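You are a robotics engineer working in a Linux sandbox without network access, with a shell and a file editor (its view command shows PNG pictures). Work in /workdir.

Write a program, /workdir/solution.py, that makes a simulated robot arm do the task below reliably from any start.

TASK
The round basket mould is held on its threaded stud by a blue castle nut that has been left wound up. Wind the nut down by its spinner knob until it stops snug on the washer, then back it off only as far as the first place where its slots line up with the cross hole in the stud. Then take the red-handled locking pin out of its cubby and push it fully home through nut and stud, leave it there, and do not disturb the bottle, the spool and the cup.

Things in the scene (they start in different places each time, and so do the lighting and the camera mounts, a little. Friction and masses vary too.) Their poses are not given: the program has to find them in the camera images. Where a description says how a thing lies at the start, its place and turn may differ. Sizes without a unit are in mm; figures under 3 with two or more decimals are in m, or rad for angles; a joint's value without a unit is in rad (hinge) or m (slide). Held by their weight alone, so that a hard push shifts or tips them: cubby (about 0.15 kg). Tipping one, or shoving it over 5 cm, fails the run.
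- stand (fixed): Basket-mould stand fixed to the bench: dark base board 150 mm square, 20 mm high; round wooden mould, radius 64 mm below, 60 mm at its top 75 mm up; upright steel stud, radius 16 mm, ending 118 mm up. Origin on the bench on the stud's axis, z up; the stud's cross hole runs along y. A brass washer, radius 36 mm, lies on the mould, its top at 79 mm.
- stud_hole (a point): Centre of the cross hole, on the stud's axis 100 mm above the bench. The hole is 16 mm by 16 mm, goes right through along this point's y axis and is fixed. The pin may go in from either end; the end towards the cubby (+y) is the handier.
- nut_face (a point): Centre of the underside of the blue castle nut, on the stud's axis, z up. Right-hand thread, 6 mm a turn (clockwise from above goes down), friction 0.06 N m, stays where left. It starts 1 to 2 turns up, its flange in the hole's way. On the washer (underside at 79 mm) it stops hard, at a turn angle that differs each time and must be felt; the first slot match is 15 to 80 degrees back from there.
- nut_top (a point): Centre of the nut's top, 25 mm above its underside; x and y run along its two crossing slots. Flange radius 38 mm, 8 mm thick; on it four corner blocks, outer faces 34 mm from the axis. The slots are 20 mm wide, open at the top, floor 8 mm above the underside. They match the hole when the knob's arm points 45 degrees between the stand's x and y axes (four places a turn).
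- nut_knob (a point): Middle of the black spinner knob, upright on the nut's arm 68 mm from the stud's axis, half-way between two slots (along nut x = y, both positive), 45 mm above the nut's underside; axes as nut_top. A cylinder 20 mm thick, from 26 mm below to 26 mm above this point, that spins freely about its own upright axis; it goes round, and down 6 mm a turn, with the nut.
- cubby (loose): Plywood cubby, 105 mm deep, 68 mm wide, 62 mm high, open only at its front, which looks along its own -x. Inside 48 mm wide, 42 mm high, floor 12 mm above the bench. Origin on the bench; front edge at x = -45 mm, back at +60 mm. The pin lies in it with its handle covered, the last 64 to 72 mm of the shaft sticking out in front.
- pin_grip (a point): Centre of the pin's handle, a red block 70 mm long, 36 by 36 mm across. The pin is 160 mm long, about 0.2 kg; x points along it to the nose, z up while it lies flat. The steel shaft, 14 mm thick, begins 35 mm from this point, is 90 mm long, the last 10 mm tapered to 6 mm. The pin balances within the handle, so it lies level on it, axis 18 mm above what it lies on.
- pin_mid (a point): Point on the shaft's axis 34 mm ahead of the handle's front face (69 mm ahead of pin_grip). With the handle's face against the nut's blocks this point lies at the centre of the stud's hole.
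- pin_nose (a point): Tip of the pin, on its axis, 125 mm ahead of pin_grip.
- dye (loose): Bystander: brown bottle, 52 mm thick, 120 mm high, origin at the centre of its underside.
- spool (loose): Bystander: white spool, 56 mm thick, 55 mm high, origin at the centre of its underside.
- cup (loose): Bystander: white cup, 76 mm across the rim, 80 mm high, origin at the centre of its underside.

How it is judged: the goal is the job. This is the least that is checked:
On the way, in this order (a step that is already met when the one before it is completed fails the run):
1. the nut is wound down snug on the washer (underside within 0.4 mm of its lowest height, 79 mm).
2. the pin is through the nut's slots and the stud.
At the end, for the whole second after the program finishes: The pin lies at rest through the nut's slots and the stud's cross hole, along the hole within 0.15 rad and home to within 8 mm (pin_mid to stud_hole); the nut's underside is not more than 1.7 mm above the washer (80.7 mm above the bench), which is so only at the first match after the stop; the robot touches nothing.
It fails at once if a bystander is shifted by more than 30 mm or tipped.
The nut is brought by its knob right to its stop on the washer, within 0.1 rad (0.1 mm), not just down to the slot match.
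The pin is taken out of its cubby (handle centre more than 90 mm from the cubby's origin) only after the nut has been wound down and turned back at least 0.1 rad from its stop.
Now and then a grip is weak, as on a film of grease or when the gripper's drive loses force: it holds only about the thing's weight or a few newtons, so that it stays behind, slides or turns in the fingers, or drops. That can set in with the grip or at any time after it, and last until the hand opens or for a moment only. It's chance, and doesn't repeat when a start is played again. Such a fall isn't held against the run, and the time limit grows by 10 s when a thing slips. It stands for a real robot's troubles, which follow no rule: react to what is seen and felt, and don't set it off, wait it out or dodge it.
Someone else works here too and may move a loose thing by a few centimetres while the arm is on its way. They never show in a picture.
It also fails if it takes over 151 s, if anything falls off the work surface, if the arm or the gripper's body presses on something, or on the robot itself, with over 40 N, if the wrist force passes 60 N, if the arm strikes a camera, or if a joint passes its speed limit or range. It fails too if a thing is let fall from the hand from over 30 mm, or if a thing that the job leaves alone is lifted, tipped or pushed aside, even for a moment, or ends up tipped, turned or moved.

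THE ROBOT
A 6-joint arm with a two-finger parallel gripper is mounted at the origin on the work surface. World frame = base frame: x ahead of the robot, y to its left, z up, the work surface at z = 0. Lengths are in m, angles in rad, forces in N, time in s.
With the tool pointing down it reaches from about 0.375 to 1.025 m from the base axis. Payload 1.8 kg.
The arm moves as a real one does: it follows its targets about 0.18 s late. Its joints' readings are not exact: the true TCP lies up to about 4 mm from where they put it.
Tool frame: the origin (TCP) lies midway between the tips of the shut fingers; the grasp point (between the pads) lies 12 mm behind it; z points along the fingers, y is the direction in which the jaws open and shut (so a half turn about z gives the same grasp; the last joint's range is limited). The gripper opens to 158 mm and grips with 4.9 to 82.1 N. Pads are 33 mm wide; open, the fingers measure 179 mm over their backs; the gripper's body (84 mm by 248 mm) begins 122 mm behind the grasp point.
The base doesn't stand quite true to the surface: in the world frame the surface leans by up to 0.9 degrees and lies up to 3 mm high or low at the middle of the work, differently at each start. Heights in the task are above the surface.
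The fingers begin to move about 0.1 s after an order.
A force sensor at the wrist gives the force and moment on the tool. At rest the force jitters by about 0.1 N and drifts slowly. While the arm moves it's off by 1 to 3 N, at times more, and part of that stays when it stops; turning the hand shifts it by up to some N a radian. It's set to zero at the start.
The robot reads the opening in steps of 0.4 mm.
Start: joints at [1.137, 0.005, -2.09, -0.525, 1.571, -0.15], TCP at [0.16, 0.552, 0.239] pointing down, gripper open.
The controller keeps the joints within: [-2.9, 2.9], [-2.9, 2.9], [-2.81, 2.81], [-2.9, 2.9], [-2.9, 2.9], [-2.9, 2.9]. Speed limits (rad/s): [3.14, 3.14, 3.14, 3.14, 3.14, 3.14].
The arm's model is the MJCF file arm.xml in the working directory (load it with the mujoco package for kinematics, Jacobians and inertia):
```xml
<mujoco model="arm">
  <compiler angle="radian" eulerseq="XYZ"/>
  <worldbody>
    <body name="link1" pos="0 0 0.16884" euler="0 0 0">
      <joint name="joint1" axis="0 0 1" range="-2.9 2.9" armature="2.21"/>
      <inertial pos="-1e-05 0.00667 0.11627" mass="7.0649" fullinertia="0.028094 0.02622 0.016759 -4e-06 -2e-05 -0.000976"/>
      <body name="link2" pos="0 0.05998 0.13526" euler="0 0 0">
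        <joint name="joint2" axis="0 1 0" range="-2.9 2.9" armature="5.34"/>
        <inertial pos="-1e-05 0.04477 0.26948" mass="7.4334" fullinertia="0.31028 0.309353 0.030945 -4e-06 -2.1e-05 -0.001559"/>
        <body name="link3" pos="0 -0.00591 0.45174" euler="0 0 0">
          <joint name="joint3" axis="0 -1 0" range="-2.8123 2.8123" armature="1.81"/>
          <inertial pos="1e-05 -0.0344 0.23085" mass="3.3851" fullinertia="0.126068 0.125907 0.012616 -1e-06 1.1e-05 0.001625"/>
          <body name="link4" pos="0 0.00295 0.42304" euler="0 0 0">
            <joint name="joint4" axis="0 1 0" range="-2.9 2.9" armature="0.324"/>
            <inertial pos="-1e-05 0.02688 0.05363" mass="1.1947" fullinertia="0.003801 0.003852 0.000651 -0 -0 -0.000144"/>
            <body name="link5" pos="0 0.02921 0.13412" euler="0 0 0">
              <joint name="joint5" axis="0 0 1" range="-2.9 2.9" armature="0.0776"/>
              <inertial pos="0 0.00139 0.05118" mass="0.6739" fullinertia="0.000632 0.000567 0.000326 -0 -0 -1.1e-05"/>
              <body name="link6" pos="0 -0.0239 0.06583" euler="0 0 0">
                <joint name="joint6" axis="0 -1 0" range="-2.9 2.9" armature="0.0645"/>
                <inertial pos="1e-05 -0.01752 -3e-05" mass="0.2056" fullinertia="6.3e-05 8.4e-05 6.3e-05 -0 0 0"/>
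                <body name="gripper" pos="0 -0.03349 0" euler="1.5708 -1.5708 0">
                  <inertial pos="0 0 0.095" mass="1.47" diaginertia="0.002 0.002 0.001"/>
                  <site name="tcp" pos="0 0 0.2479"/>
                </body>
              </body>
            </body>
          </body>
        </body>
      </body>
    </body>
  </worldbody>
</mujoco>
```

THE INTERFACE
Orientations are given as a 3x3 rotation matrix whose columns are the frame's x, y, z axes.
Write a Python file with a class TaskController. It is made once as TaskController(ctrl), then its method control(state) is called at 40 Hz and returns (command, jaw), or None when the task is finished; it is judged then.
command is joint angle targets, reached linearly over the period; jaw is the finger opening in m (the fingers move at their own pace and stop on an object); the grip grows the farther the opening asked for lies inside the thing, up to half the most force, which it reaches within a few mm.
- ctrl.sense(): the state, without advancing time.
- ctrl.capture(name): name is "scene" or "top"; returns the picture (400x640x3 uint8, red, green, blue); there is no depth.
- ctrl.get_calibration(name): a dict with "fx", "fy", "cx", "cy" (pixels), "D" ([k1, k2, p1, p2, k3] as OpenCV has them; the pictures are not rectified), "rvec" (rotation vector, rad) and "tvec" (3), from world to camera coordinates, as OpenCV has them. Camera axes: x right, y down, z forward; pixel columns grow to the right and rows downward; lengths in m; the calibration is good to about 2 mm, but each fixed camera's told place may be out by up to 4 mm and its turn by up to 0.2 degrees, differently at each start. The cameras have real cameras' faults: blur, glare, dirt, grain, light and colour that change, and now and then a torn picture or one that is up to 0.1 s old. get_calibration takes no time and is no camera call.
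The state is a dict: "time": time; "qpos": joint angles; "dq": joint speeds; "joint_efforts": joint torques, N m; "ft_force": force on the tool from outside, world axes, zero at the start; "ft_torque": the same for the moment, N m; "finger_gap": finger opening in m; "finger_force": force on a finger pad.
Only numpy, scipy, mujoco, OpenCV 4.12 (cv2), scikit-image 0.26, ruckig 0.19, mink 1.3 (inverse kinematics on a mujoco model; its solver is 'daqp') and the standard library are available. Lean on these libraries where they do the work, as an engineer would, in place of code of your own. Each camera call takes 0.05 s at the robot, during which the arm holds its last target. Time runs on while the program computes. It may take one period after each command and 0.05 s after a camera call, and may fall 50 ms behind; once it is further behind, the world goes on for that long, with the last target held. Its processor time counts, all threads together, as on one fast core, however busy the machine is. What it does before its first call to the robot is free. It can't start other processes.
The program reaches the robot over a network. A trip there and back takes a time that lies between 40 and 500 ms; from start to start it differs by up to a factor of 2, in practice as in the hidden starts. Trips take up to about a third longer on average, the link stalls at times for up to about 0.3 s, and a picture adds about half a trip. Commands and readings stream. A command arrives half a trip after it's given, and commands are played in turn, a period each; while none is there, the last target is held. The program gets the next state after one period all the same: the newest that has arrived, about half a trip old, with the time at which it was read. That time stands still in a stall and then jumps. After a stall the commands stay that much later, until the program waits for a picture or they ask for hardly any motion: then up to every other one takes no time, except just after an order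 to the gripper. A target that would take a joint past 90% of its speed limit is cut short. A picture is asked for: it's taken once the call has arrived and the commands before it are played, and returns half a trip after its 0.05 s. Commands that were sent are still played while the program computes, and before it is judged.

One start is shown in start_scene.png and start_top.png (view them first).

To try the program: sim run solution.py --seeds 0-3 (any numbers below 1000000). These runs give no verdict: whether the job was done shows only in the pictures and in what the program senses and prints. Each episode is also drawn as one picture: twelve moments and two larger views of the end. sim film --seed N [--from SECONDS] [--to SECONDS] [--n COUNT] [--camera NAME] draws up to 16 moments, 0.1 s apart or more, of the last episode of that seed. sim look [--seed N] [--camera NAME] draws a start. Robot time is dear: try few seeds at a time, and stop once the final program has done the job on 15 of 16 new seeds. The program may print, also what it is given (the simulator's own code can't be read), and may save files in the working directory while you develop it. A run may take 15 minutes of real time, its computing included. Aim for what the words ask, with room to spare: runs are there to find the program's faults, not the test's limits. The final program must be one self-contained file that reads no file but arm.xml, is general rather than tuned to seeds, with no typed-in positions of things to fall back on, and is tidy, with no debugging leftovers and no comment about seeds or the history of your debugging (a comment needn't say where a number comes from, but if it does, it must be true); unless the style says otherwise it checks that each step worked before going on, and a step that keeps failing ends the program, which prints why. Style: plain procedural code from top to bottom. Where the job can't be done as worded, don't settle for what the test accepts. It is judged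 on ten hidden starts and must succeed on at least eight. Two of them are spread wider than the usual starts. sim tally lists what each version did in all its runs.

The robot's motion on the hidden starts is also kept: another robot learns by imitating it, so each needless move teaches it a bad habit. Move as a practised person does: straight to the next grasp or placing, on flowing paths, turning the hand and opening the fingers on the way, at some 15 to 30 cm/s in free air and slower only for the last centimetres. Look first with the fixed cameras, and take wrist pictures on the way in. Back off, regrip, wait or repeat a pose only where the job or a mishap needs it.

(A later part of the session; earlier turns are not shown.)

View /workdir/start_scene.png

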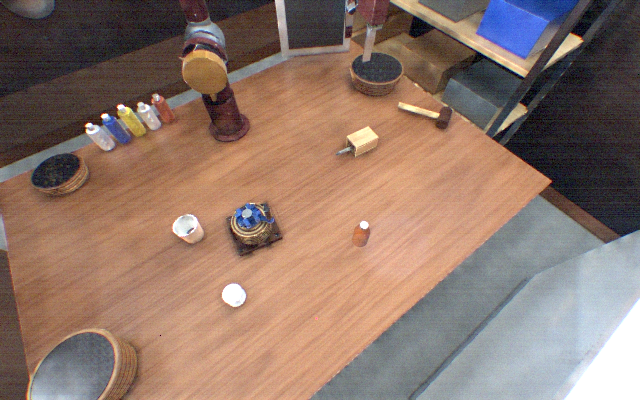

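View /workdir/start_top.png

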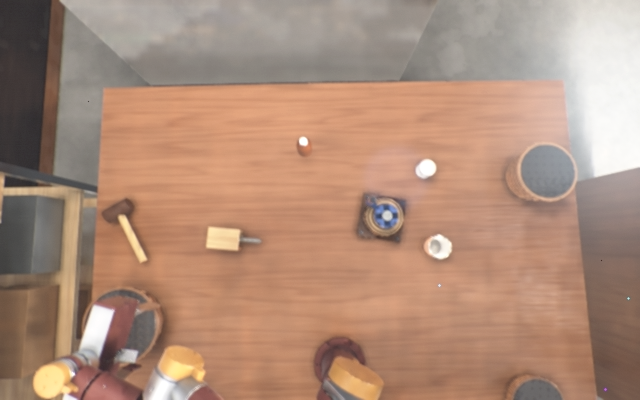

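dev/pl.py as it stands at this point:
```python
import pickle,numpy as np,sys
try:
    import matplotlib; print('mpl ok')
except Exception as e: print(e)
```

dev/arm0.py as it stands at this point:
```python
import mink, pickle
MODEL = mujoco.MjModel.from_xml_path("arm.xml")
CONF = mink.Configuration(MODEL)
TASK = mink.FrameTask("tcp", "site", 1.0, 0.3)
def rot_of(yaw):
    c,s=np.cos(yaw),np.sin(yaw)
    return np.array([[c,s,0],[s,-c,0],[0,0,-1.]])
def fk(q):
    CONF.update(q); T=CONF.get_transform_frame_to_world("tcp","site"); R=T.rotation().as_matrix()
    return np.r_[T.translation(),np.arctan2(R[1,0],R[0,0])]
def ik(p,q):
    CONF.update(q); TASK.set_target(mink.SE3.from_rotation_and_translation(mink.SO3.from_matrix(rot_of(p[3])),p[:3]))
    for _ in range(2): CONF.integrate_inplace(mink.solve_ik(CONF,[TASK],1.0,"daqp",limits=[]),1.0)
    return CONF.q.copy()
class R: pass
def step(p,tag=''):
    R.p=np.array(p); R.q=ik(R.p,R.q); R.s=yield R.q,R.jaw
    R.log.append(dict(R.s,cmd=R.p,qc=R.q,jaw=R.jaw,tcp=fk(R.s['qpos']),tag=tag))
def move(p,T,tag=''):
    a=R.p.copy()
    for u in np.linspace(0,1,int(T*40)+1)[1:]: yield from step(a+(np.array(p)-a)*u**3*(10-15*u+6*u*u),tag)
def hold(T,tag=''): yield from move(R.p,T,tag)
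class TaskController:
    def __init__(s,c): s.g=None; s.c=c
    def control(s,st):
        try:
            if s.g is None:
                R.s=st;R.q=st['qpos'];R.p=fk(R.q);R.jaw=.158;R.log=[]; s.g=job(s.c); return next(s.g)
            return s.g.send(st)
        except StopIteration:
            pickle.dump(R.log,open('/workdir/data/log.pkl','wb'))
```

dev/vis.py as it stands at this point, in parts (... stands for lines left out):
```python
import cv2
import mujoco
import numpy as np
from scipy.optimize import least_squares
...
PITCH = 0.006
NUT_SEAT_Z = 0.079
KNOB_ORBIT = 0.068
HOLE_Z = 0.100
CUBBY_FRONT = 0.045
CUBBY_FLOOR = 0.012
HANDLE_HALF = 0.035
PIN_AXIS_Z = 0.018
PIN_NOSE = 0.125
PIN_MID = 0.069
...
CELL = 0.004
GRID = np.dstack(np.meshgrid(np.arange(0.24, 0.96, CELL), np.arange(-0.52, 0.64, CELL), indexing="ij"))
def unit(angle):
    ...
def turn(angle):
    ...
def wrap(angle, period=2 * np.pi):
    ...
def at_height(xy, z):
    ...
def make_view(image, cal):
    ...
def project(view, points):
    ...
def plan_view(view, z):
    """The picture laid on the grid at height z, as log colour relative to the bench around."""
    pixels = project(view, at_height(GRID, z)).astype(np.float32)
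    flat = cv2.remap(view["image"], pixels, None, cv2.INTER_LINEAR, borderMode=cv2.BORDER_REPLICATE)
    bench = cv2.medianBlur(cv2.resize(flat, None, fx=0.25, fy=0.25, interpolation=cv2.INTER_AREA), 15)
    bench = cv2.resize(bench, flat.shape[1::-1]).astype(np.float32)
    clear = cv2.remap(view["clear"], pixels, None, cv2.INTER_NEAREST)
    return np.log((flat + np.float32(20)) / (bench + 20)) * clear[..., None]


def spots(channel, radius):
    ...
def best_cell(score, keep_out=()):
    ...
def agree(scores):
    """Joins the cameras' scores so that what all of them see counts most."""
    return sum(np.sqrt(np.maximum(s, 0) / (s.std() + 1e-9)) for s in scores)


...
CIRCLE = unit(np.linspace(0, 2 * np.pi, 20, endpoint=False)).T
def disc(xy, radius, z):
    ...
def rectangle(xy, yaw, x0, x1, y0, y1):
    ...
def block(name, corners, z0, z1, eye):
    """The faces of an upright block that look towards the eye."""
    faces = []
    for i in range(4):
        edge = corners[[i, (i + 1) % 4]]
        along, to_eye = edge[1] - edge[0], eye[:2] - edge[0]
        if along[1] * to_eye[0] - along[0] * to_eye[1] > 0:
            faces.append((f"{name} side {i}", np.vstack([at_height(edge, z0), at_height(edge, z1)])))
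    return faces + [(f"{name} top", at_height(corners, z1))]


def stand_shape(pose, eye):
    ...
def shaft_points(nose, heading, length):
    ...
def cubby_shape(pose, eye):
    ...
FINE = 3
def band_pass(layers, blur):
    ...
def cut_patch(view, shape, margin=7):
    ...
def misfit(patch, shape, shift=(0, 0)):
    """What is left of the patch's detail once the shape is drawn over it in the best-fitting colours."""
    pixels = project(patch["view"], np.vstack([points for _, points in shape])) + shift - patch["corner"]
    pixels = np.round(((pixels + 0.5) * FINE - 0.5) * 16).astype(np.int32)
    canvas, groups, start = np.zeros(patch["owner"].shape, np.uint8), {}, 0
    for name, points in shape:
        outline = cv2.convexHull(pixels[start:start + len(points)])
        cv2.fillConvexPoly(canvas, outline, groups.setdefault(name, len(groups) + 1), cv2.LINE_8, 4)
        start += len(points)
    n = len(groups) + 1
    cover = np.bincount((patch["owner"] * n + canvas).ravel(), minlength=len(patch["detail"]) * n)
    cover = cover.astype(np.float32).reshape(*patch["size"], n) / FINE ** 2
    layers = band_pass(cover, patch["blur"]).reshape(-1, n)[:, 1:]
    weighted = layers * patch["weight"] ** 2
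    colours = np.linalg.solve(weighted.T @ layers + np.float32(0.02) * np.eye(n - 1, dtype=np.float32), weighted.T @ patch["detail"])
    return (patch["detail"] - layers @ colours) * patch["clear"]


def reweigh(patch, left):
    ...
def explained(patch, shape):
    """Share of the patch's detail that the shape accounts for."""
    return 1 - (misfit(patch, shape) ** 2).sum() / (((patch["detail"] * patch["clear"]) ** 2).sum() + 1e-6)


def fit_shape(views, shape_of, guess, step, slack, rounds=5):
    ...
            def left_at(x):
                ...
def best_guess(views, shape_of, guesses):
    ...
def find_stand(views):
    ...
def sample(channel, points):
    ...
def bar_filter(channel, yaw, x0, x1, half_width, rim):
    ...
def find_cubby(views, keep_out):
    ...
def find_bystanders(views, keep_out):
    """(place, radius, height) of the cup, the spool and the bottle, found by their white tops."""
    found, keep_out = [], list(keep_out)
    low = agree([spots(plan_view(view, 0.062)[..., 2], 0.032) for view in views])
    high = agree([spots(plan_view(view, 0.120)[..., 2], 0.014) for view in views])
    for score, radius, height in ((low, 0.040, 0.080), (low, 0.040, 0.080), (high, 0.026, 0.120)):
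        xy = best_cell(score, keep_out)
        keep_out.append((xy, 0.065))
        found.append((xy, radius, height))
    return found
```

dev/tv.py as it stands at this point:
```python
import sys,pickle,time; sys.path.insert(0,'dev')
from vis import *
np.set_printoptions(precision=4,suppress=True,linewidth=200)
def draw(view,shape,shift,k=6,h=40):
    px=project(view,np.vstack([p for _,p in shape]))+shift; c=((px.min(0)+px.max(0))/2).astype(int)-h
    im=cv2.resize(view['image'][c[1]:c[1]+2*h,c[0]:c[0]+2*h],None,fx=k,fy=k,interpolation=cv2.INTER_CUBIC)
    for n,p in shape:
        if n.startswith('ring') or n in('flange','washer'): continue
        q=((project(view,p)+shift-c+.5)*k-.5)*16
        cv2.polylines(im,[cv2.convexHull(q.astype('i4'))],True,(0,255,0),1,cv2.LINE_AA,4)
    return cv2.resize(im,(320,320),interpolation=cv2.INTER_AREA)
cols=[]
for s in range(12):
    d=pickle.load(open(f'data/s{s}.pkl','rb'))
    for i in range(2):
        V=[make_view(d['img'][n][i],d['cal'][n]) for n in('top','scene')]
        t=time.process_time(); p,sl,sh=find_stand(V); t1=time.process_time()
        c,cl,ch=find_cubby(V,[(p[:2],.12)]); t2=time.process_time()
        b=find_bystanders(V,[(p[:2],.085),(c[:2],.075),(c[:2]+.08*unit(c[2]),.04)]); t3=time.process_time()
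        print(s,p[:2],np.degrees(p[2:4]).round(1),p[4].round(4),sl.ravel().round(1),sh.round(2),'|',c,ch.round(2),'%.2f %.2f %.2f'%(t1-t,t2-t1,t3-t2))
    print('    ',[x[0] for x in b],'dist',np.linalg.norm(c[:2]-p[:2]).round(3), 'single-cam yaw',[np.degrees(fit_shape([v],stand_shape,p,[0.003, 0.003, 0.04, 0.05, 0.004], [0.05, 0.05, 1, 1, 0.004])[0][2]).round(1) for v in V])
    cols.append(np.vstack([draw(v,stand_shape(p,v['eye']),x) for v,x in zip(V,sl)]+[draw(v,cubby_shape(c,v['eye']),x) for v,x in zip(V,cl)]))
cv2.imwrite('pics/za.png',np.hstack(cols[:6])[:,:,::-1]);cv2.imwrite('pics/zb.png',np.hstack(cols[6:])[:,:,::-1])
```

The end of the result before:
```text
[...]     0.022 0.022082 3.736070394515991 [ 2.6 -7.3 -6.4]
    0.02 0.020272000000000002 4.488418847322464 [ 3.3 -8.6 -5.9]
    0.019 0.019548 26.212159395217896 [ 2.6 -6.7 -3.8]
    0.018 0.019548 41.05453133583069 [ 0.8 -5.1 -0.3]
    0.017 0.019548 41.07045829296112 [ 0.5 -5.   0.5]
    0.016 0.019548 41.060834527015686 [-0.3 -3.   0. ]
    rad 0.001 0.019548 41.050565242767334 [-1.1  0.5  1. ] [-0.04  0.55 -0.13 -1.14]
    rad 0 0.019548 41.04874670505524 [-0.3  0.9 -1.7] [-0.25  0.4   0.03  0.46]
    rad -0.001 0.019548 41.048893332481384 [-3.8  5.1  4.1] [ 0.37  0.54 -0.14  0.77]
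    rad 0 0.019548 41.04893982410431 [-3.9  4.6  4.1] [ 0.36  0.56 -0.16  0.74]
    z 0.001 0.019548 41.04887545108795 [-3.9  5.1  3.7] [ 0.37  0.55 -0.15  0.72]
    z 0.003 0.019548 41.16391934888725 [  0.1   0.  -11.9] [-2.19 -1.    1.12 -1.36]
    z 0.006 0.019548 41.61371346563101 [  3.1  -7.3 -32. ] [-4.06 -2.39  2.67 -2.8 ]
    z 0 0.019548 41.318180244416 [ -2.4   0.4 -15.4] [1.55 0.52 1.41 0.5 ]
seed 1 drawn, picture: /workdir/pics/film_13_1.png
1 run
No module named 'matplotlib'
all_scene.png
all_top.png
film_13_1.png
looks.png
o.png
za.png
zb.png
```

```bash
cd /workdir; cat > dev/pl.py <<'E'
import pickle,numpy as np,cv2
COL=[(0,0,220),(0,150,0),(220,0,0),(0,140,200),(160,0,160),(100,100,100)]
def plot(t,panels,out,W=1700,H=210):
    ims=[]
    for name,y in panels:
        y=np.array(y,float).reshape(len(t),-1); im=np.full((H,W,3),255,'u1'); lo,hi=np.nanmin(y),np.nanmax(y)+1e-9
        X=lambda v:60+(v-t[0])/(t[-1]-t[0])*(W-70); Y=lambda v:H-14-(v-lo)/(hi-lo)*(H-24)
        st=10**np.floor(np.log10(hi-lo)); st=st/5 if (hi-lo)/st<2 else st/2 if (hi-lo)/st<4 else st
        for v in np.arange(np.ceil(lo/st)*st,hi,st):
            cv2.line(im,(60,int(Y(v))),(W,int(Y(v))),(225,)*3); cv2.putText(im,'%.4g'%round(v,8),(2,int(Y(v))+4),0,.4,(0,0,0))
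        for v in np.arange(np.ceil(t[0]),t[-1],1 if t[-1]-t[0]<45 else 2):
            cv2.line(im,(int(X(v)),0),(int(X(v)),H),(225,)*3); cv2.putText(im,'%d'%v,(int(X(v)),H-2),0,.35,(0,0,0))
        for i in range(y.shape[1]): cv2.polylines(im,[np.c_[X(t),Y(np.nan_to_num(y[:,i]))].astype('i4')],False,COL[i],1,cv2.LINE_AA)
        cv2.putText(im,name,(70,16),0,.55,(0,0,0)); ims.append(im)
    cv2.imwrite(out,np.vstack(ims))
def load(f='data/log.pkl'):
    L=pickle.load(open(f,'rb')); return {k:np.array([l[k] for l in L]) for k in L[0]}
E
python - <<'E'
import sys; sys.path.insert(0,'dev')
from pl import *
L=load(); t=L['time']; m=t>5.5
P=L['cmd'][m][0]
plot(t[m],[('cmd',1e3*(L['cmd'][m]-P)[:,:3]),('tcp',1e3*(L['tcp'][m]-P)[:,:3]),('F',L['ft_force'][m]),('qerr mrad',1e3*(L['qc']-L['qpos'])[m]),('eff',L['joint_efforts'][m]-L['joint_efforts'][m][0]),('T',L['ft_torque'][m]),('ff',L['finger_force'][m])],'pics/p.png')
m=t<6.5
plot(t[m],[('cmd x',np.c_[L['cmd'][m,1],L['tcp'][m,1]]),('z',np.c_[L['cmd'][m,2],L['tcp'][m,2]]),('F',L['ft_force'][m]),('dt',np.gradient(t[m])),('gap',np.c_[L['jaw'],L['finger_gap']][m])],'pics/p2.png')
E
```

View /workdir/pics/p.png

View /workdir/pics/p2.png

View /workdir/pics/film_13_1.png

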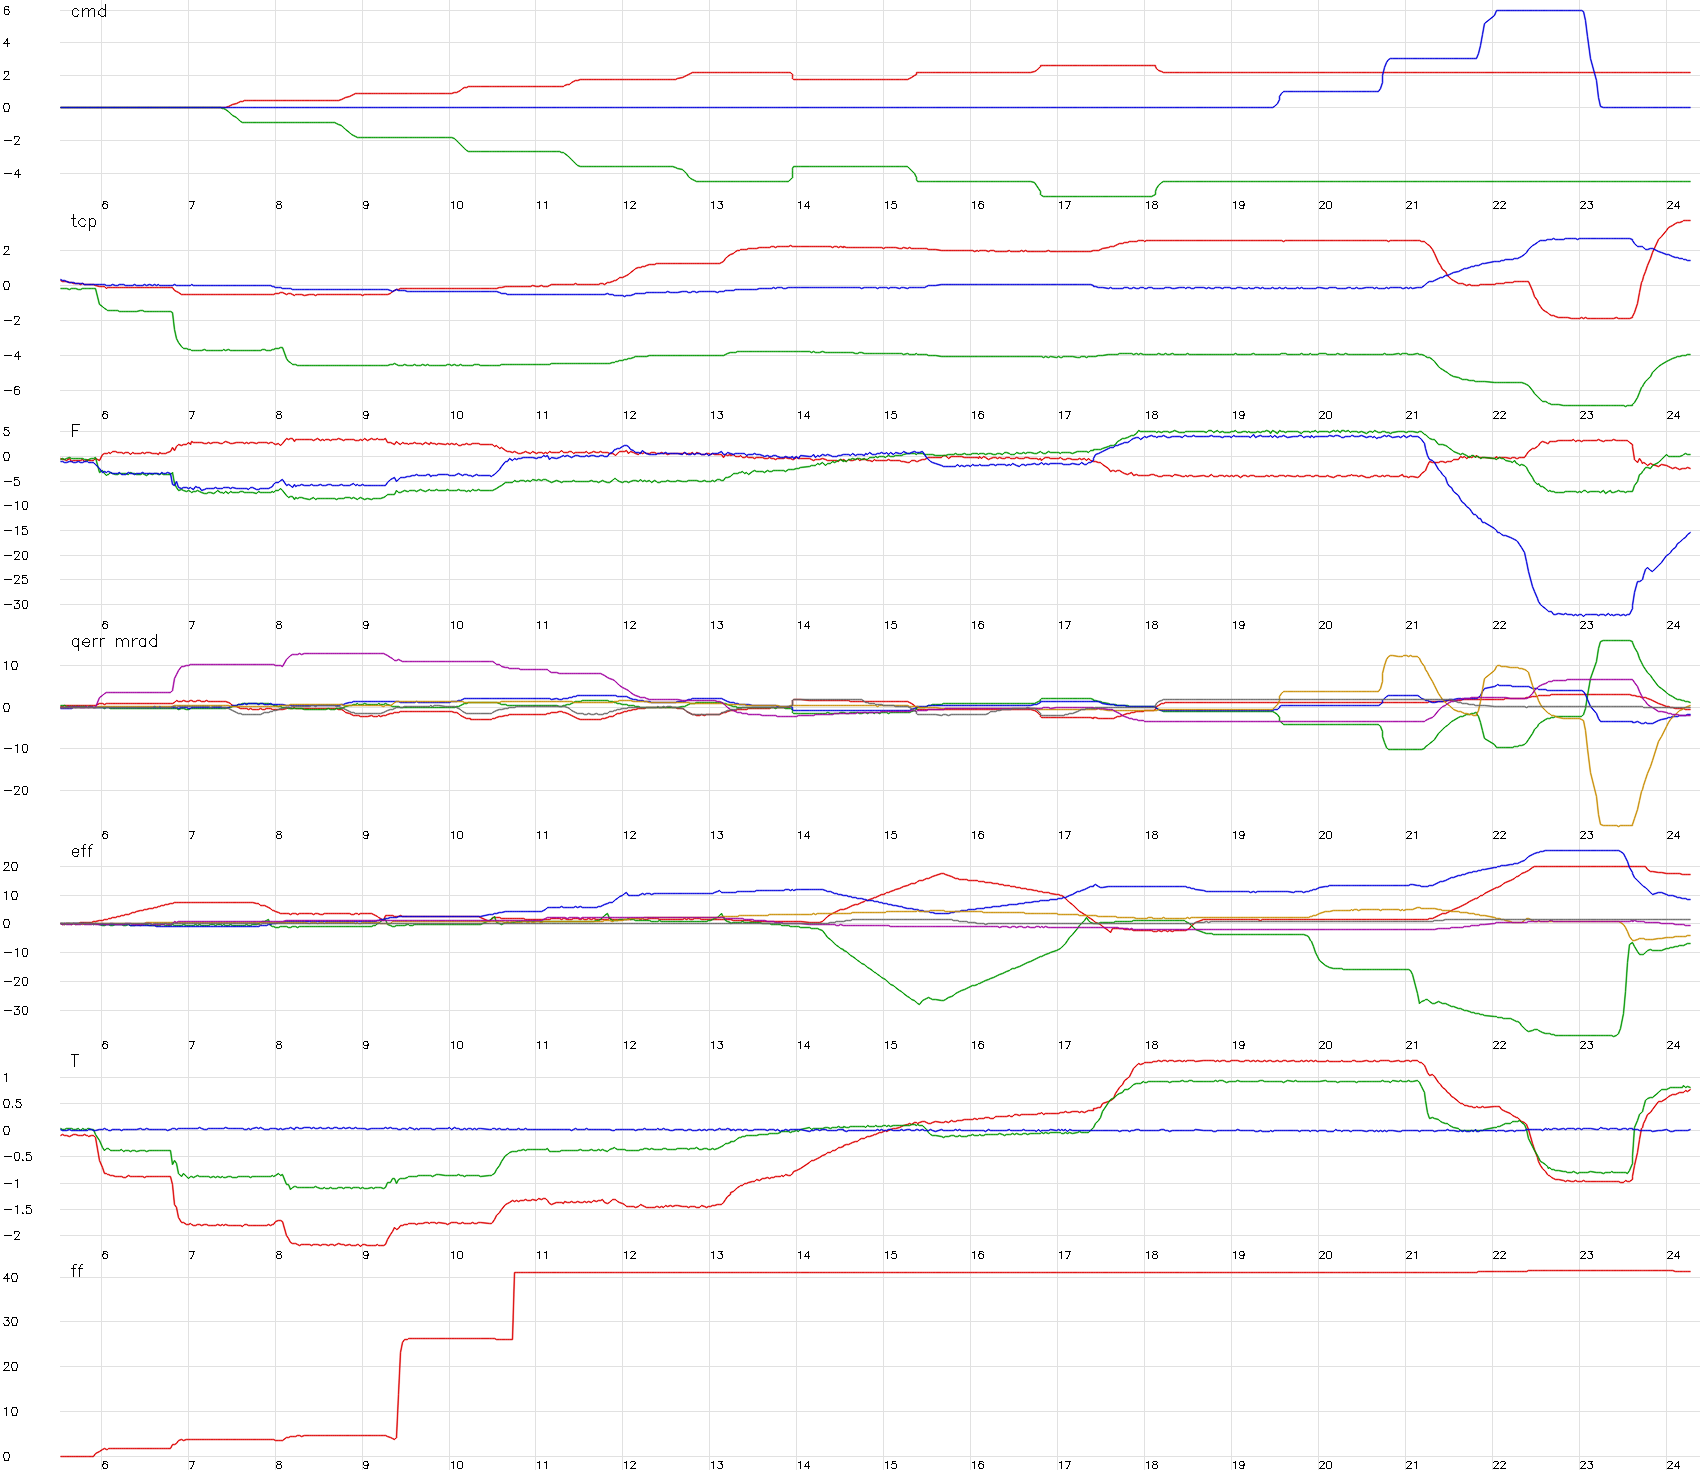

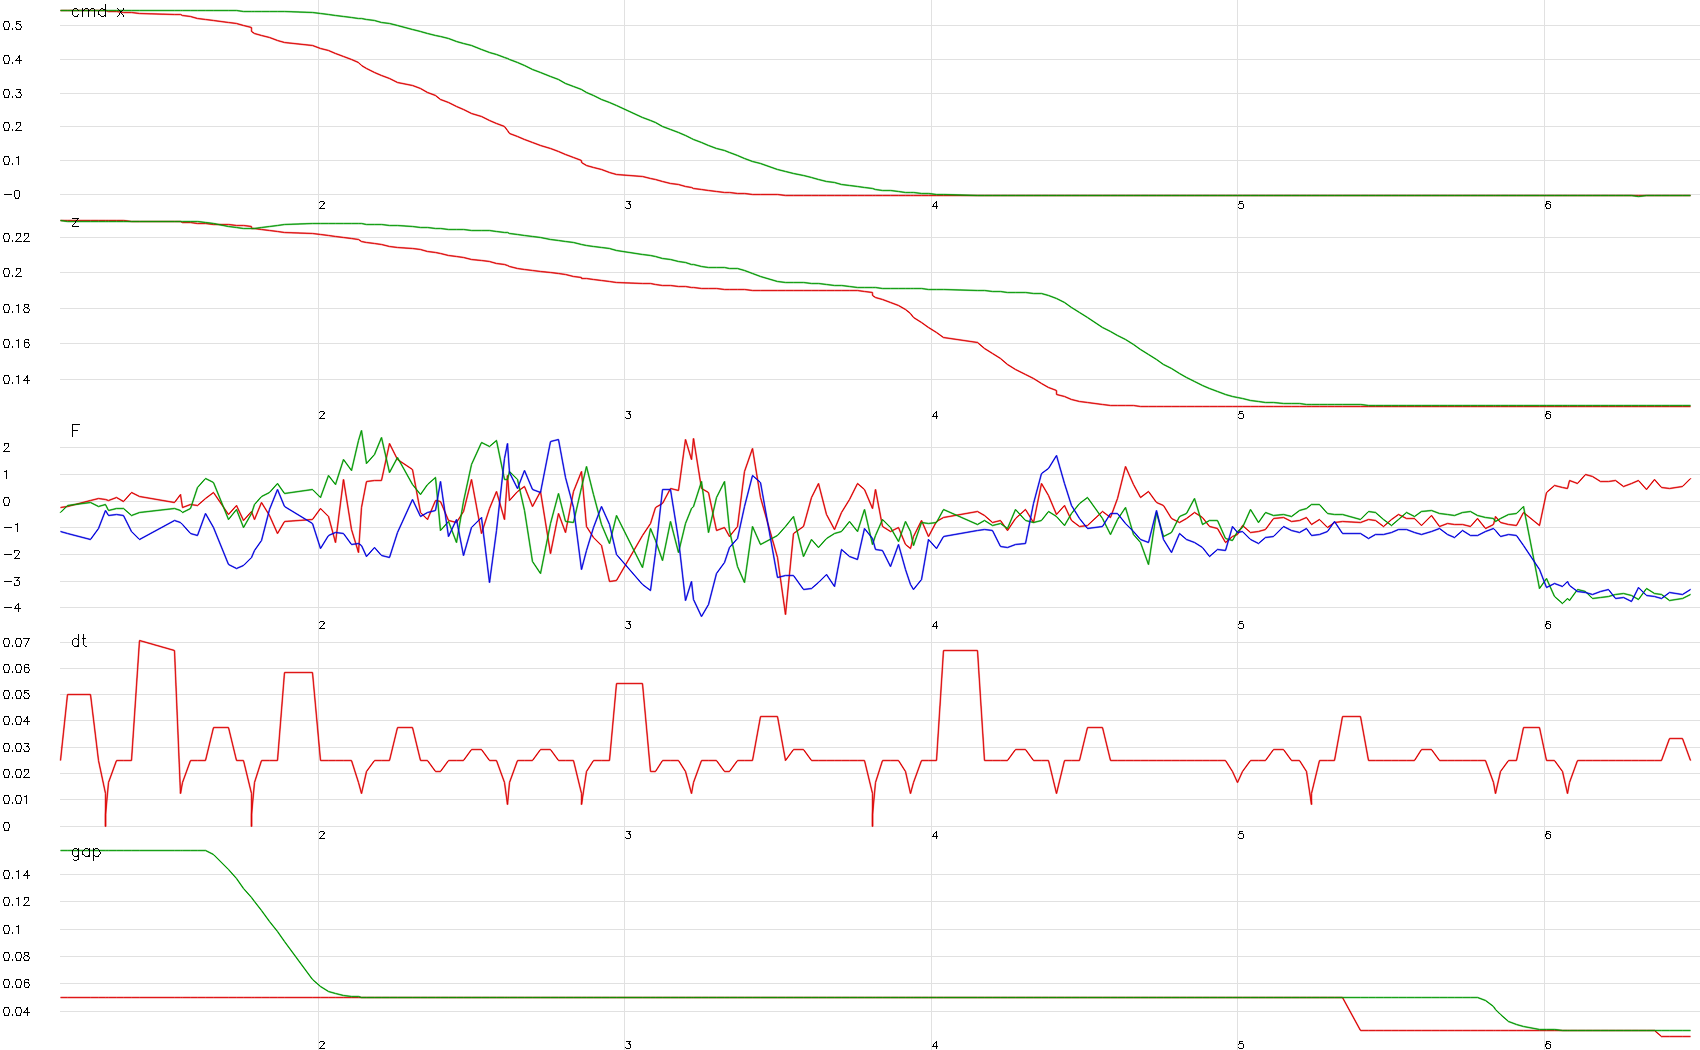

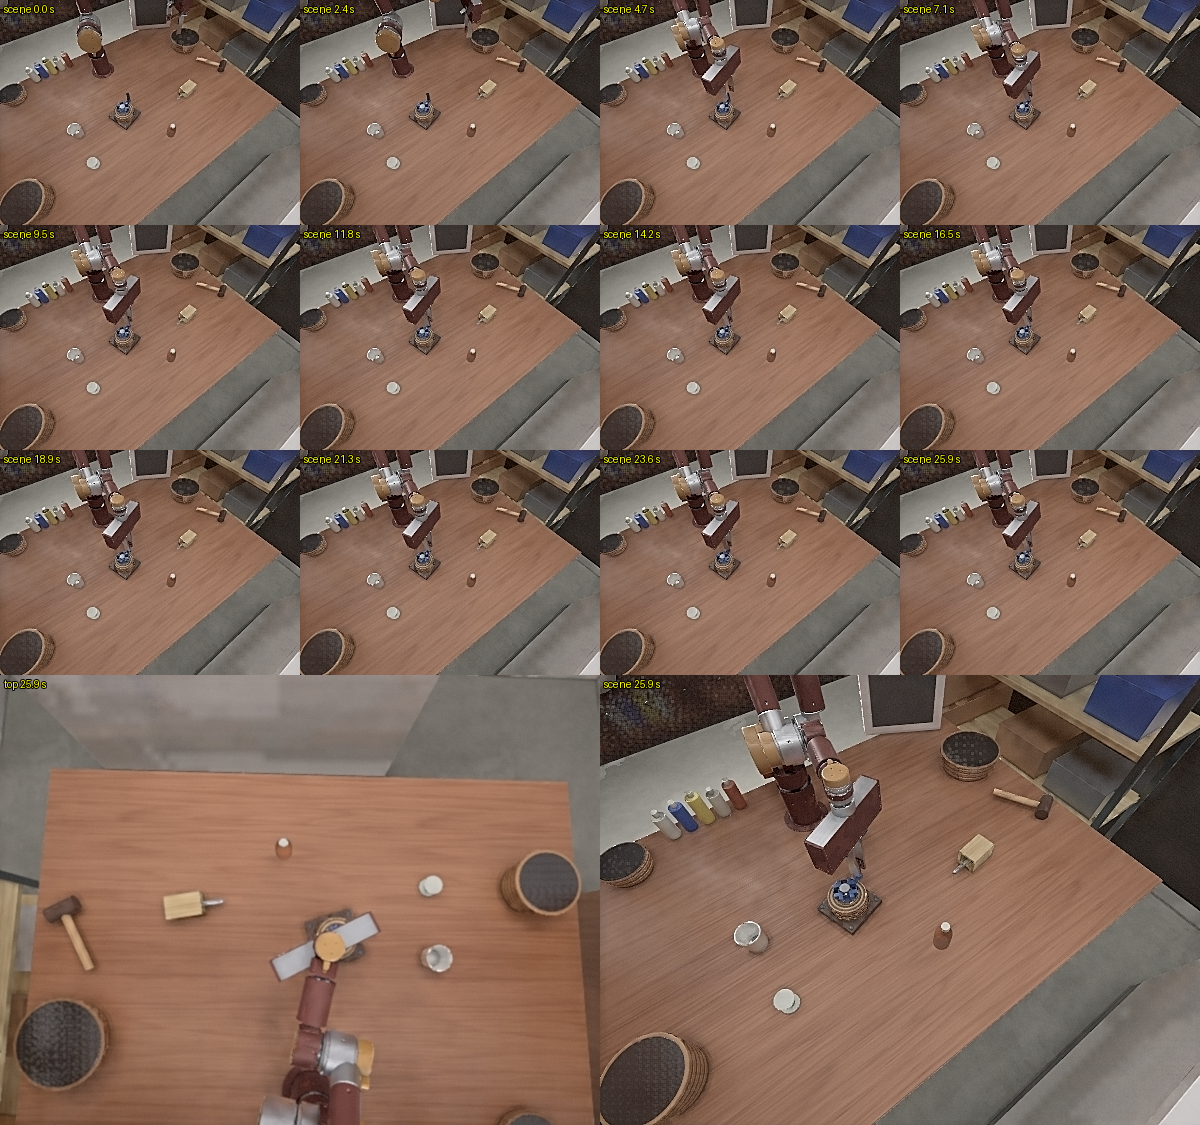

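```bash
cd /workdir; python - <<'E'
import pickle,cv2,numpy as np
for s in range(12):
    d=pickle.load(open(f'data/s{s}.pkl','rb'))
    for n in('top','scene'):
        a,b=[cv2.GaussianBlur(cv2.cvtColor(x,cv2.COLOR_RGB2GRAY).astype('f4'),(0,0),1) for x in d['img'][n][:2]]
        w=cv2.createHanningWindow((640,100),cv2.CV_32F)
        o=[]
        for r in range(0,400,100):
            M=np.eye(2,3,dtype='f4')
            try: M=cv2.findTransformECC(a[r:r+100],b[r:r+100],M,cv2.MOTION_TRANSLATION)[1]
            except: pass
            o.append(M[:,2].round(2).tolist())
        print(s,n,np.round(o,2).tolist(),a.mean().round(),b.mean().round())
d=pickle.load(open('data/s8.pkl','rb'));e=pickle.load(open('data/s11.pkl','rb'))
cv2.imwrite('pics/p.png',np.vstack([np.hstack(d['img']['top']),np.hstack(e['img']['top'])])[:,:,::-1])
E
```

View /workdir/pics/p.png

```text
0 top [[0.01, 0.0], [0.0, -0.0], [0.0, -0.0], [-0.04, 0.02]] 137.0 137.0
0 scene [[-0.02, -0.06], [-0.02, -0.17], [-0.15, -0.2], [-0.23, 0.57]] 130.0 124.0
1 top [[0.0, 0.0], [0.0, -0.0], [-0.0, -0.0], [0.17, -0.05]] 163.0 163.0
1 scene [[0.03, -0.01], [0.01, -0.03], [0.03, -0.05], [0.07, -0.16]] 101.0 101.0
2 top [[-0.16, -1.53], [-0.03, -0.02], [-0.02, -0.17], [0.15, 0.06]] 131.0 131.0
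2 scene [[0.01, -0.01], [0.02, 0.01], [0.04, 0.03], [0.06, -0.14]] 111.0 113.0
3 top [[-0.02, 0.02], [0.0, -0.01], [-0.01, -0.0], [-0.11, -0.06]] 146.0 146.0
3 scene [[0.01, -0.02], [0.02, -0.02], [0.06, 0.08], [0.05, -0.15]] 123.0 125.0
4 top [[-0.06, 0.07], [-0.04, 0.39], [-0.0, 0.16], [-0.08, 0.29]] 131.0 131.0
4 scene [[-0.02, -0.06], [-0.06, -0.07], [-0.05, -0.21], [0.02, 0.11]] 103.0 100.0
5 top [[-0.0, 0.0], [0.01, -0.0], [-0.0, -0.01], [-0.02, 0.0]] 165.0 165.0
5 scene [[-0.03, 0.02], [-0.0, -0.01], [0.02, -0.01], [-0.02, -0.02]] 96.0 98.0
6 top [[-0.01, 0.01], [-0.0, -0.01], [-0.01, -0.03], [-0.02, -0.04]] 124.0 123.0
6 scene [[-0.01, -0.01], [-0.0, -0.0], [-0.0, 0.01], [0.0, -0.01]] 119.0 119.0
7 top [[-0.02, -0.36], [-0.0, -0.01], [-0.0, 0.0], [0.01, 0.01]] 135.0 135.0
7 scene [[-0.0, 0.0], [-0.01, 0.03], [0.01, -0.01], [0.01, -0.01]] 59.0 59.0
8 top [[-0.17, 0.06], [-0.02, -0.43], [-0.03, -0.19], [0.08, -0.5]] 112.0 112.0
8 scene [[0.0, -0.01], [-0.0, -0.0], [0.01, -0.01], [0.0, -0.01]] 141.0 142.0
9 top [[-0.01, -0.08], [0.02, 0.03], [0.03, -0.02], [-0.03, -0.04]] 198.0 198.0
9 scene [[0.01, 0.01], [-0.0, -0.01], [0.0, 0.02], [-0.0, 0.01]] 124.0 122.0
10 top [[-0.0, 0.0], [-0.0, 0.02], [0.0, 0.01], [-0.09, 0.08]] 141.0 141.0
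10 scene [[0.0, -0.0], [0.0, 0.0], [0.01, -0.0], [0.02, -0.03]] 101.0 103.0
11 top [[0.95, 38.62], [-8.26, -32.98], [-1.92, 36.8], [0.0, 0.0]] 227.0 230.0
11 scene [[-0.0, 0.0], [0.01, -0.0], [-0.0, -0.0], [0.01, 0.0]] 83.0 83.0
```

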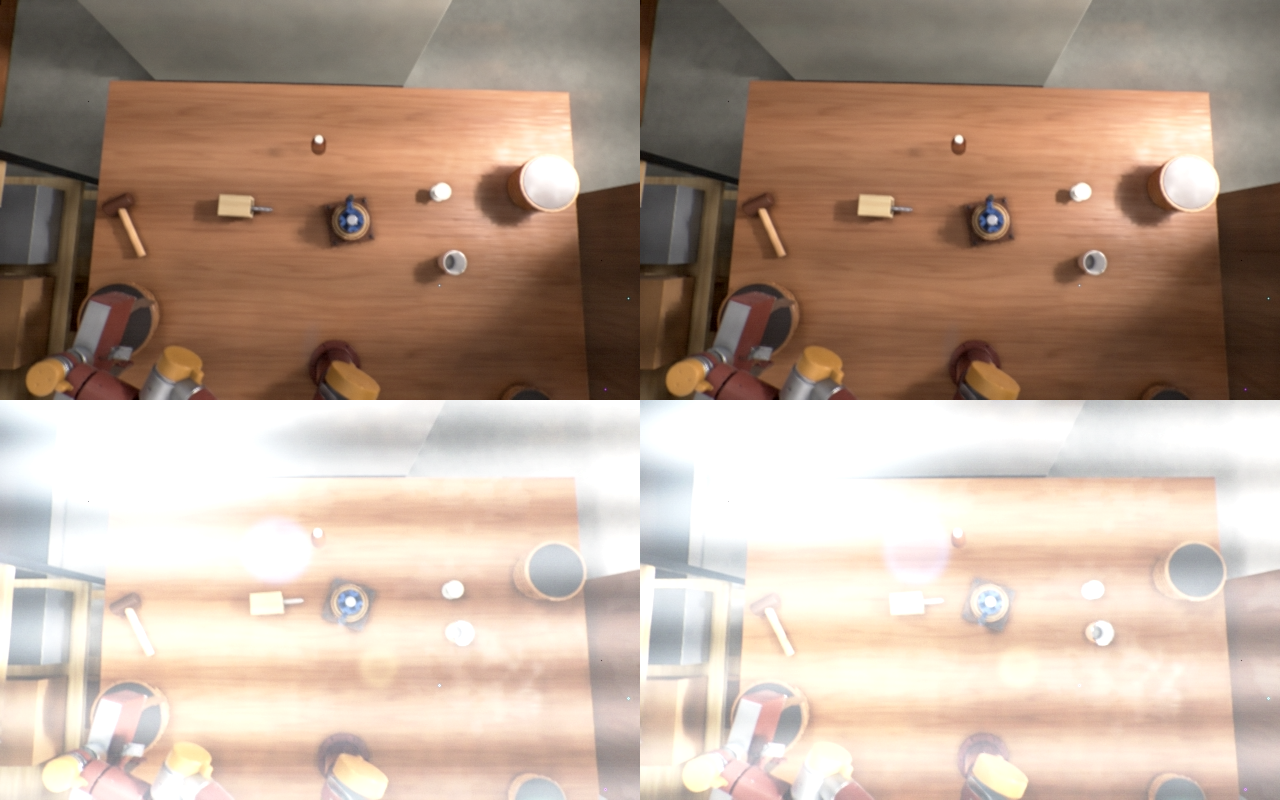

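```bash
cd /workdir; cat > solution.py <<'E'
"""Winds the castle nut down to its stop, backs it off to the first slot match and pins it.

The job is written as generators: every `yield` sends one command and receives the next state.
A hand pose is (x, y, z, yaw) of the TCP with the fingers pointing down; yaw is the direction of
the tool's x axis, so the jaws close at right angles to it.
"""
from types import SimpleNamespace

import cv2
import mink
import mujoco
import numpy as np
import ruckig

cv2.setNumThreads(1)

PERIOD = 0.025

# The parts (m).
THREAD_PITCH = 0.006
NUT_SEAT_Z = 0.079
KNOB_ORBIT = 0.068
HOLE_Z = 0.100
CUBBY_FRONT = 0.045
CUBBY_FLOOR = 0.012
HANDLE_HALF = 0.035
PIN_AXIS_Z = 0.018
PIN_NOSE = 0.125
PIN_MID = 0.069

# The hand (m, m/s, N).
PAD_DEPTH = 0.011        # how far behind the fingertips the pin's axis is held
HANDLE_GRIP_BACK = 0.008  # the handle is held behind its centre, which keeps the fingers off the knob
OVER_STAND = 0.185
FREE_SPEED = 0.28
NEAR_SPEED = 0.08
FORCE_LIMIT = 25.0

# Feedback arrives up to a second late. Where a hard stop may come, the target is therefore never
# more than this far ahead of the last reported position, which bounds the force on the stop.
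WIND_LEAD = 0.012
PUSH_LEAD = 0.012

# The part of the bench that is searched, as a grid.
CELL = 0.004
GRID = np.dstack(np.meshgrid(np.arange(0.24, 0.96, CELL), np.arange(-0.52, 0.64, CELL), indexing="ij"))

MODEL = mujoco.MjModel.from_xml_path("arm.xml")
KINEMATICS = mink.Configuration(MODEL)
TCP_TASK = mink.FrameTask("tcp", "site", position_cost=1.0, orientation_cost=0.3)


class Mishap(Exception):
    """A step went wrong and may be tried again."""


class GiveUp(Exception):
    """The job cannot be finished."""


def unit(angle):
    return np.array([np.cos(angle), np.sin(angle)])


def bearing(vector):
    return np.arctan2(vector[1], vector[0])


def turn(angle):
    c, s = np.cos(angle), np.sin(angle)
    return np.array([[c, -s], [s, c]])


def wrap(angle, period=2 * np.pi):
    return (angle + period / 2) % period - period / 2


def at_height(xy, z):
    xy = np.asarray(xy, float)
    return np.concatenate([xy, np.full(xy.shape[:-1] + (1,), z)], axis=-1)


# ---------------------------------------------------------------- pictures

def make_view(image, cal, offset=(0.0, 0.0)):
    """`offset` is how far from their true place this camera sees things."""
    rot = cv2.Rodrigues(np.asarray(cal["rvec"], float))[0]
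    return SimpleNamespace(image=image, cal=cal, rot=rot, eye=-rot.T @ cal["tvec"], offset=at_height(offset, 0),
                           clear=np.ones(image.shape[:2], np.uint8))


def project(view, points):
    """Pixels of world points (cv2.projectPoints is too slow for whole grids)."""
    cal = view.cal
    p = (points + view.offset) @ view.rot.T + cal["tvec"]
    x, y = p[..., 0] / p[..., 2], p[..., 1] / p[..., 2]
    k1, k2, p1, p2, k3 = cal["D"]
    r = x * x + y * y
    radial = 1 + r * (k1 + r * (k2 + r * k3))
    u = cal["fx"] * (x * radial + 2 * p1 * x * y + p2 * (r + 2 * x * x)) + cal["cx"]
    v = cal["fy"] * (y * radial + 2 * p2 * x * y + p1 * (r + 2 * y * y)) + cal["cy"]
    return np.stack([u, v], axis=-1)


def mask_robot(view, arm):
    """Marks the pixels that the arm covers."""
    KINEMATICS.update(arm.q)
    cube = np.array([[x, y, z] for x in (-1, 1) for y in (-1, 1) for z in (-1, 1)])
    joints = KINEMATICS.data.xpos[2:]
    solids = [np.vstack([a + size * cube, b + size * cube])
              for a, b, size in zip(joints, joints[1:], (0.08, 0.07, 0.05, 0.045, 0.04))]
    boxes = [((0, 0, -0.185), (0.045, 0.127, 0.055))]
    boxes += [((0, side * (arm.jaw / 2 + 0.007), -0.067), (0.019, 0.009, 0.070)) for side in (-1, 1)]
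    solids += [arm.pose[:3] + (centre + cube * size) @ hand_rotation(arm.pose[3]).T for centre, size in boxes]
    for points in solids:
        cv2.fillConvexPoly(view.clear, cv2.convexHull(project(view, points).round().astype(np.int32)), 0)


def look(arm, *cameras):
    views = [make_view(arm.ctrl.capture(name), arm.ctrl.get_calibration(name), arm.camera_offset[name]) for name in cameras]
    for view in views:
        mask_robot(view, arm)
    return views


def plan_view(view, z):
    """The picture laid on the grid at height z, as log colour relative to the bench around."""
    pixels = project(view, at_height(GRID, z)).astype(np.float32)
    flat = cv2.remap(view.image, pixels, None, cv2.INTER_LINEAR, borderMode=cv2.BORDER_REPLICATE)
    bench = cv2.medianBlur(cv2.resize(flat, None, fx=0.25, fy=0.25, interpolation=cv2.INTER_AREA), 15)
    bench = cv2.resize(bench, flat.shape[1::-1]).astype(np.float32)
    clear = cv2.remap(view.clear, pixels, None, cv2.INTER_NEAREST)
    return np.log((flat + np.float32(20)) / (bench + 20)) * clear[..., None]


def sample(channel, points):
    cells = ((points - GRID[0, 0]) / CELL)[None, :, ::-1].astype(np.float32)
    return cv2.remap(channel, cells, None, cv2.INTER_LINEAR)[0]


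def spots(channel, radius):
    """How well each place on the grid fits a round spot of this radius."""
    sigma = 0.6 * radius / CELL
    return cv2.GaussianBlur(channel, (0, 0), sigma) - cv2.GaussianBlur(channel, (0, 0), 2 * sigma)


def bars(channel, yaw, x0, x1, half_width, rim):
    """Contrast of a turned rectangle to the rim around it, for each place on the grid."""
    reach = int((max(-x0, x1) + rim) / CELL) + 4
    local = np.dstack(np.mgrid[-reach:reach + 1, -reach:reach + 1]) * CELL @ turn(yaw)
    outside = np.maximum(np.abs(local[..., 0] - (x0 + x1) / 2) - (x1 - x0) / 2, np.abs(local[..., 1]) - half_width)
    inner, around = (outside < 0) & (outside > -rim), (outside >= 0) & (outside < rim)
    return np.maximum(cv2.filter2D(channel, -1, (inner / inner.sum() - around / around.sum()).astype(np.float32)), 0)


def agree(scores):
    """Joins the cameras' scores so that what all of them see counts most."""
    return sum(np.sqrt(np.maximum(s, 0) / (s.std() + 1e-9)) for s in scores)


def distance_from(xy):
    return np.linalg.norm(GRID - xy, axis=2)


def best_cell(score):
    return GRID[np.unravel_index(np.argmax(score), score.shape)].copy()


# ---------------------------------------------------------------- shapes
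# A shape is a list of (colour group, points) from back to front; each is drawn as its convex outline.

CIRCLE = unit(np.linspace(0, 2 * np.pi, 20, endpoint=False)).T


def disc(xy, radius, z):
    return at_height(xy + radius * CIRCLE, z)


def rectangle(xy, yaw, x0, x1, y0, y1):
    return xy + np.array([[x0, y0], [x1, y0], [x1, y1], [x0, y1]]) @ turn(yaw).T


def prism(outline, z0, z1):
    return np.vstack([at_height(outline, z0), at_height(outline, z1)])


def block(name, corners, z0, z1, eye):
    """The faces of an upright block that look towards the eye."""
    faces = []
    for i in range(4):
        edge = corners[[i, (i + 1) % 4]]
        along, to_eye = edge[1] - edge[0], eye[:2] - edge[0]
        if along[1] * to_eye[0] - along[0] * to_eye[1] > 0:
            faces.append((f"{name} side {i}", prism(edge, z0, z1)))
    return faces + [(f"{name} top", at_height(corners, z1))]


def shaft(nose, axis, length):
    """The front `length` of the pin's shaft; `axis` is the unit vector towards the nose."""
    side = np.array([-axis[1], axis[0], 0]) / np.linalg.norm(axis[:2])
    ring = CIRCLE[::2] @ np.array([side, np.cross(axis, side)])
    return "shaft", np.vstack([nose + 0.003 * ring, nose - 0.010 * axis + 0.007 * ring, nose - length * axis + 0.007 * ring])


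def stand_shape(pose, eye):
    """pose: x, y, yaw of the board, direction of the knob's arm, height of the nut's underside."""
    xy, (yaw, crank, z) = pose[:2], pose[2:]
    knob = xy + KNOB_ORBIT * unit(crank)
    lugs = [rectangle(xy, crank + (2 * k - 1) * np.pi / 4, *limits) for k in range(4)
            for limits in ((0.014, 0.034, 0.010, 0.021), (0.010, 0.021, 0.014, 0.034))]
    shape = block("board", rectangle(xy, yaw, -0.075, 0.075, -0.075, 0.075), 0, 0.020, eye)
    shape += [("bolt", disc(c, 0.006, 0.022)) for c in rectangle(xy, yaw, -0.060, 0.060, -0.060, 0.060)]
    shape.append(("mould", np.vstack([disc(xy, 0.064, 0.020), disc(xy, 0.060, 0.075)])))
    shape += [(f"ring {r}", disc(xy, r, 0.075)) for r in (0.060, 0.054, 0.050, 0.044)]
    shape.append(("washer", disc(xy, 0.037, NUT_SEAT_Z)))
    shape.append(("nut", prism(xy + 0.038 * CIRCLE, z, z + 0.008)))
    shape.append(("crank", prism(rectangle(xy, crank, 0.030, KNOB_ORBIT, -0.008, 0.008), z + 0.010, z + 0.018)))
    shape.append(("crank", prism(knob + 0.013 * CIRCLE, z + 0.010, z + 0.018)))
    shape += [("nut", prism(lug, z + 0.008, z + 0.025)) for lug in lugs]
    shape += [("nut top", at_height(lug, z + 0.025)) for lug in lugs]
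    shape.append(("stud top", disc(xy, 0.016, 0.118)))
    shape.append(("knob", prism(knob + 0.010 * CIRCLE, z + 0.019, z + 0.071)))
    shape.append(("knob top", disc(knob, 0.010, z + 0.071)))
    return shape


def cubby_shape(pose, eye):
    """pose: x, y, direction of the opening; the pin's nose ahead of and beside the origin; the pin's skew."""
    xy, (facing, ahead, beside, skew) = pose[:2], pose[2:]
    box = block("cubby", rectangle(xy, facing, -0.060, CUBBY_FRONT, -0.034, 0.034), 0, 0.062, eye)
    mouth = rectangle(xy, facing, CUBBY_FRONT, CUBBY_FRONT, -0.024, 0.024)
    nose = at_height(xy + turn(facing) @ [ahead, beside], CUBBY_FLOOR + PIN_AXIS_Z)
    steel = shaft(nose, at_height(unit(facing + skew), 0), ahead - CUBBY_FRONT + 0.010)
    if (eye[:2] - mouth[0]) @ unit(facing) < 0:
        return [steel] + box
    return box[:-1] + [("mouth", prism(mouth, CUBBY_FLOOR, 0.054)), steel, box[-1]]


def pin_axis(pin):
    return np.r_[np.cos(pin[4]) * unit(pin[3]), np.sin(pin[4])]


def pin_shape(pose, eye):
    """pose: x, y, z of the handle's centre, heading and rise of the nose."""
    axis, side = pin_axis(pose), at_height(unit(pose[3] + np.pi / 2), 0)
    frame = np.array([axis, side, np.cross(axis, side)])
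    outline = rectangle(np.zeros(2), 0, -HANDLE_HALF, HANDLE_HALF, -0.018, 0.018)
    faces = block("handle", outline, -0.018, 0.018, frame @ (eye - pose[:3]))
    handle = [(name, pose[:3] + points @ frame) for name, points in faces]
    steel = [shaft(pose[:3] + PIN_NOSE * axis, axis, PIN_NOSE - HANDLE_HALF)]
    return handle + steel if (eye - pose[:3]) @ axis > HANDLE_HALF else steel + handle


def pinned_shape(pose, eye):
    """pose: as for the stand, then the direction of the handle from the stud and how far the pin is from home."""
    xy, (side, short) = pose[:2], pose[5:]
    pin = np.r_[xy + (PIN_MID + short) * unit(side), HOLE_Z - 0.003, side + np.pi, 0.04]
    stand, parts = stand_shape(pose[:5], eye), pin_shape(pin, eye)
    steel = [part for part in parts if part[0] == "shaft"]
    handle = [part for part in parts if part[0] != "shaft"]
    lugs = next(i for i, (name, _) in enumerate(stand) if name == "crank")
    if (eye[:2] - xy) @ unit(side) > HANDLE_HALF:
        return stand[:lugs] + steel + stand[lugs:-2] + handle + stand[-2:]
    return stand[:lugs] + handle + steel + stand[lugs:]


# ---------------------------------------------------------------- fitting shapes to pictures

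SUBPIXELS = 3


def band_pass(layers, blur):
    return cv2.GaussianBlur(layers, (0, 0), blur) - cv2.GaussianBlur(layers, (0, 0), 2.5)


def cut_patch(view, shape):
    """The fine detail of the picture around a shape; leaving out the rest removes glare and soft shadows."""
    pixels = project(view, np.vstack([points for _, points in shape]))
    size = np.array(view.image.shape[1::-1])
    low = np.clip(pixels.min(0).astype(int) - 6, 0, size - 12)
    high = np.clip(pixels.max(0).astype(int) + 8, low + 12, size)
    window = np.s_[low[1]:high[1], low[0]:high[0]]
    clear = cv2.erode(view.clear[window], np.ones((3, 3), np.uint8)).astype(np.float32)
    rows, cols = np.indices(np.array(clear.shape) * SUBPIXELS) // SUBPIXELS
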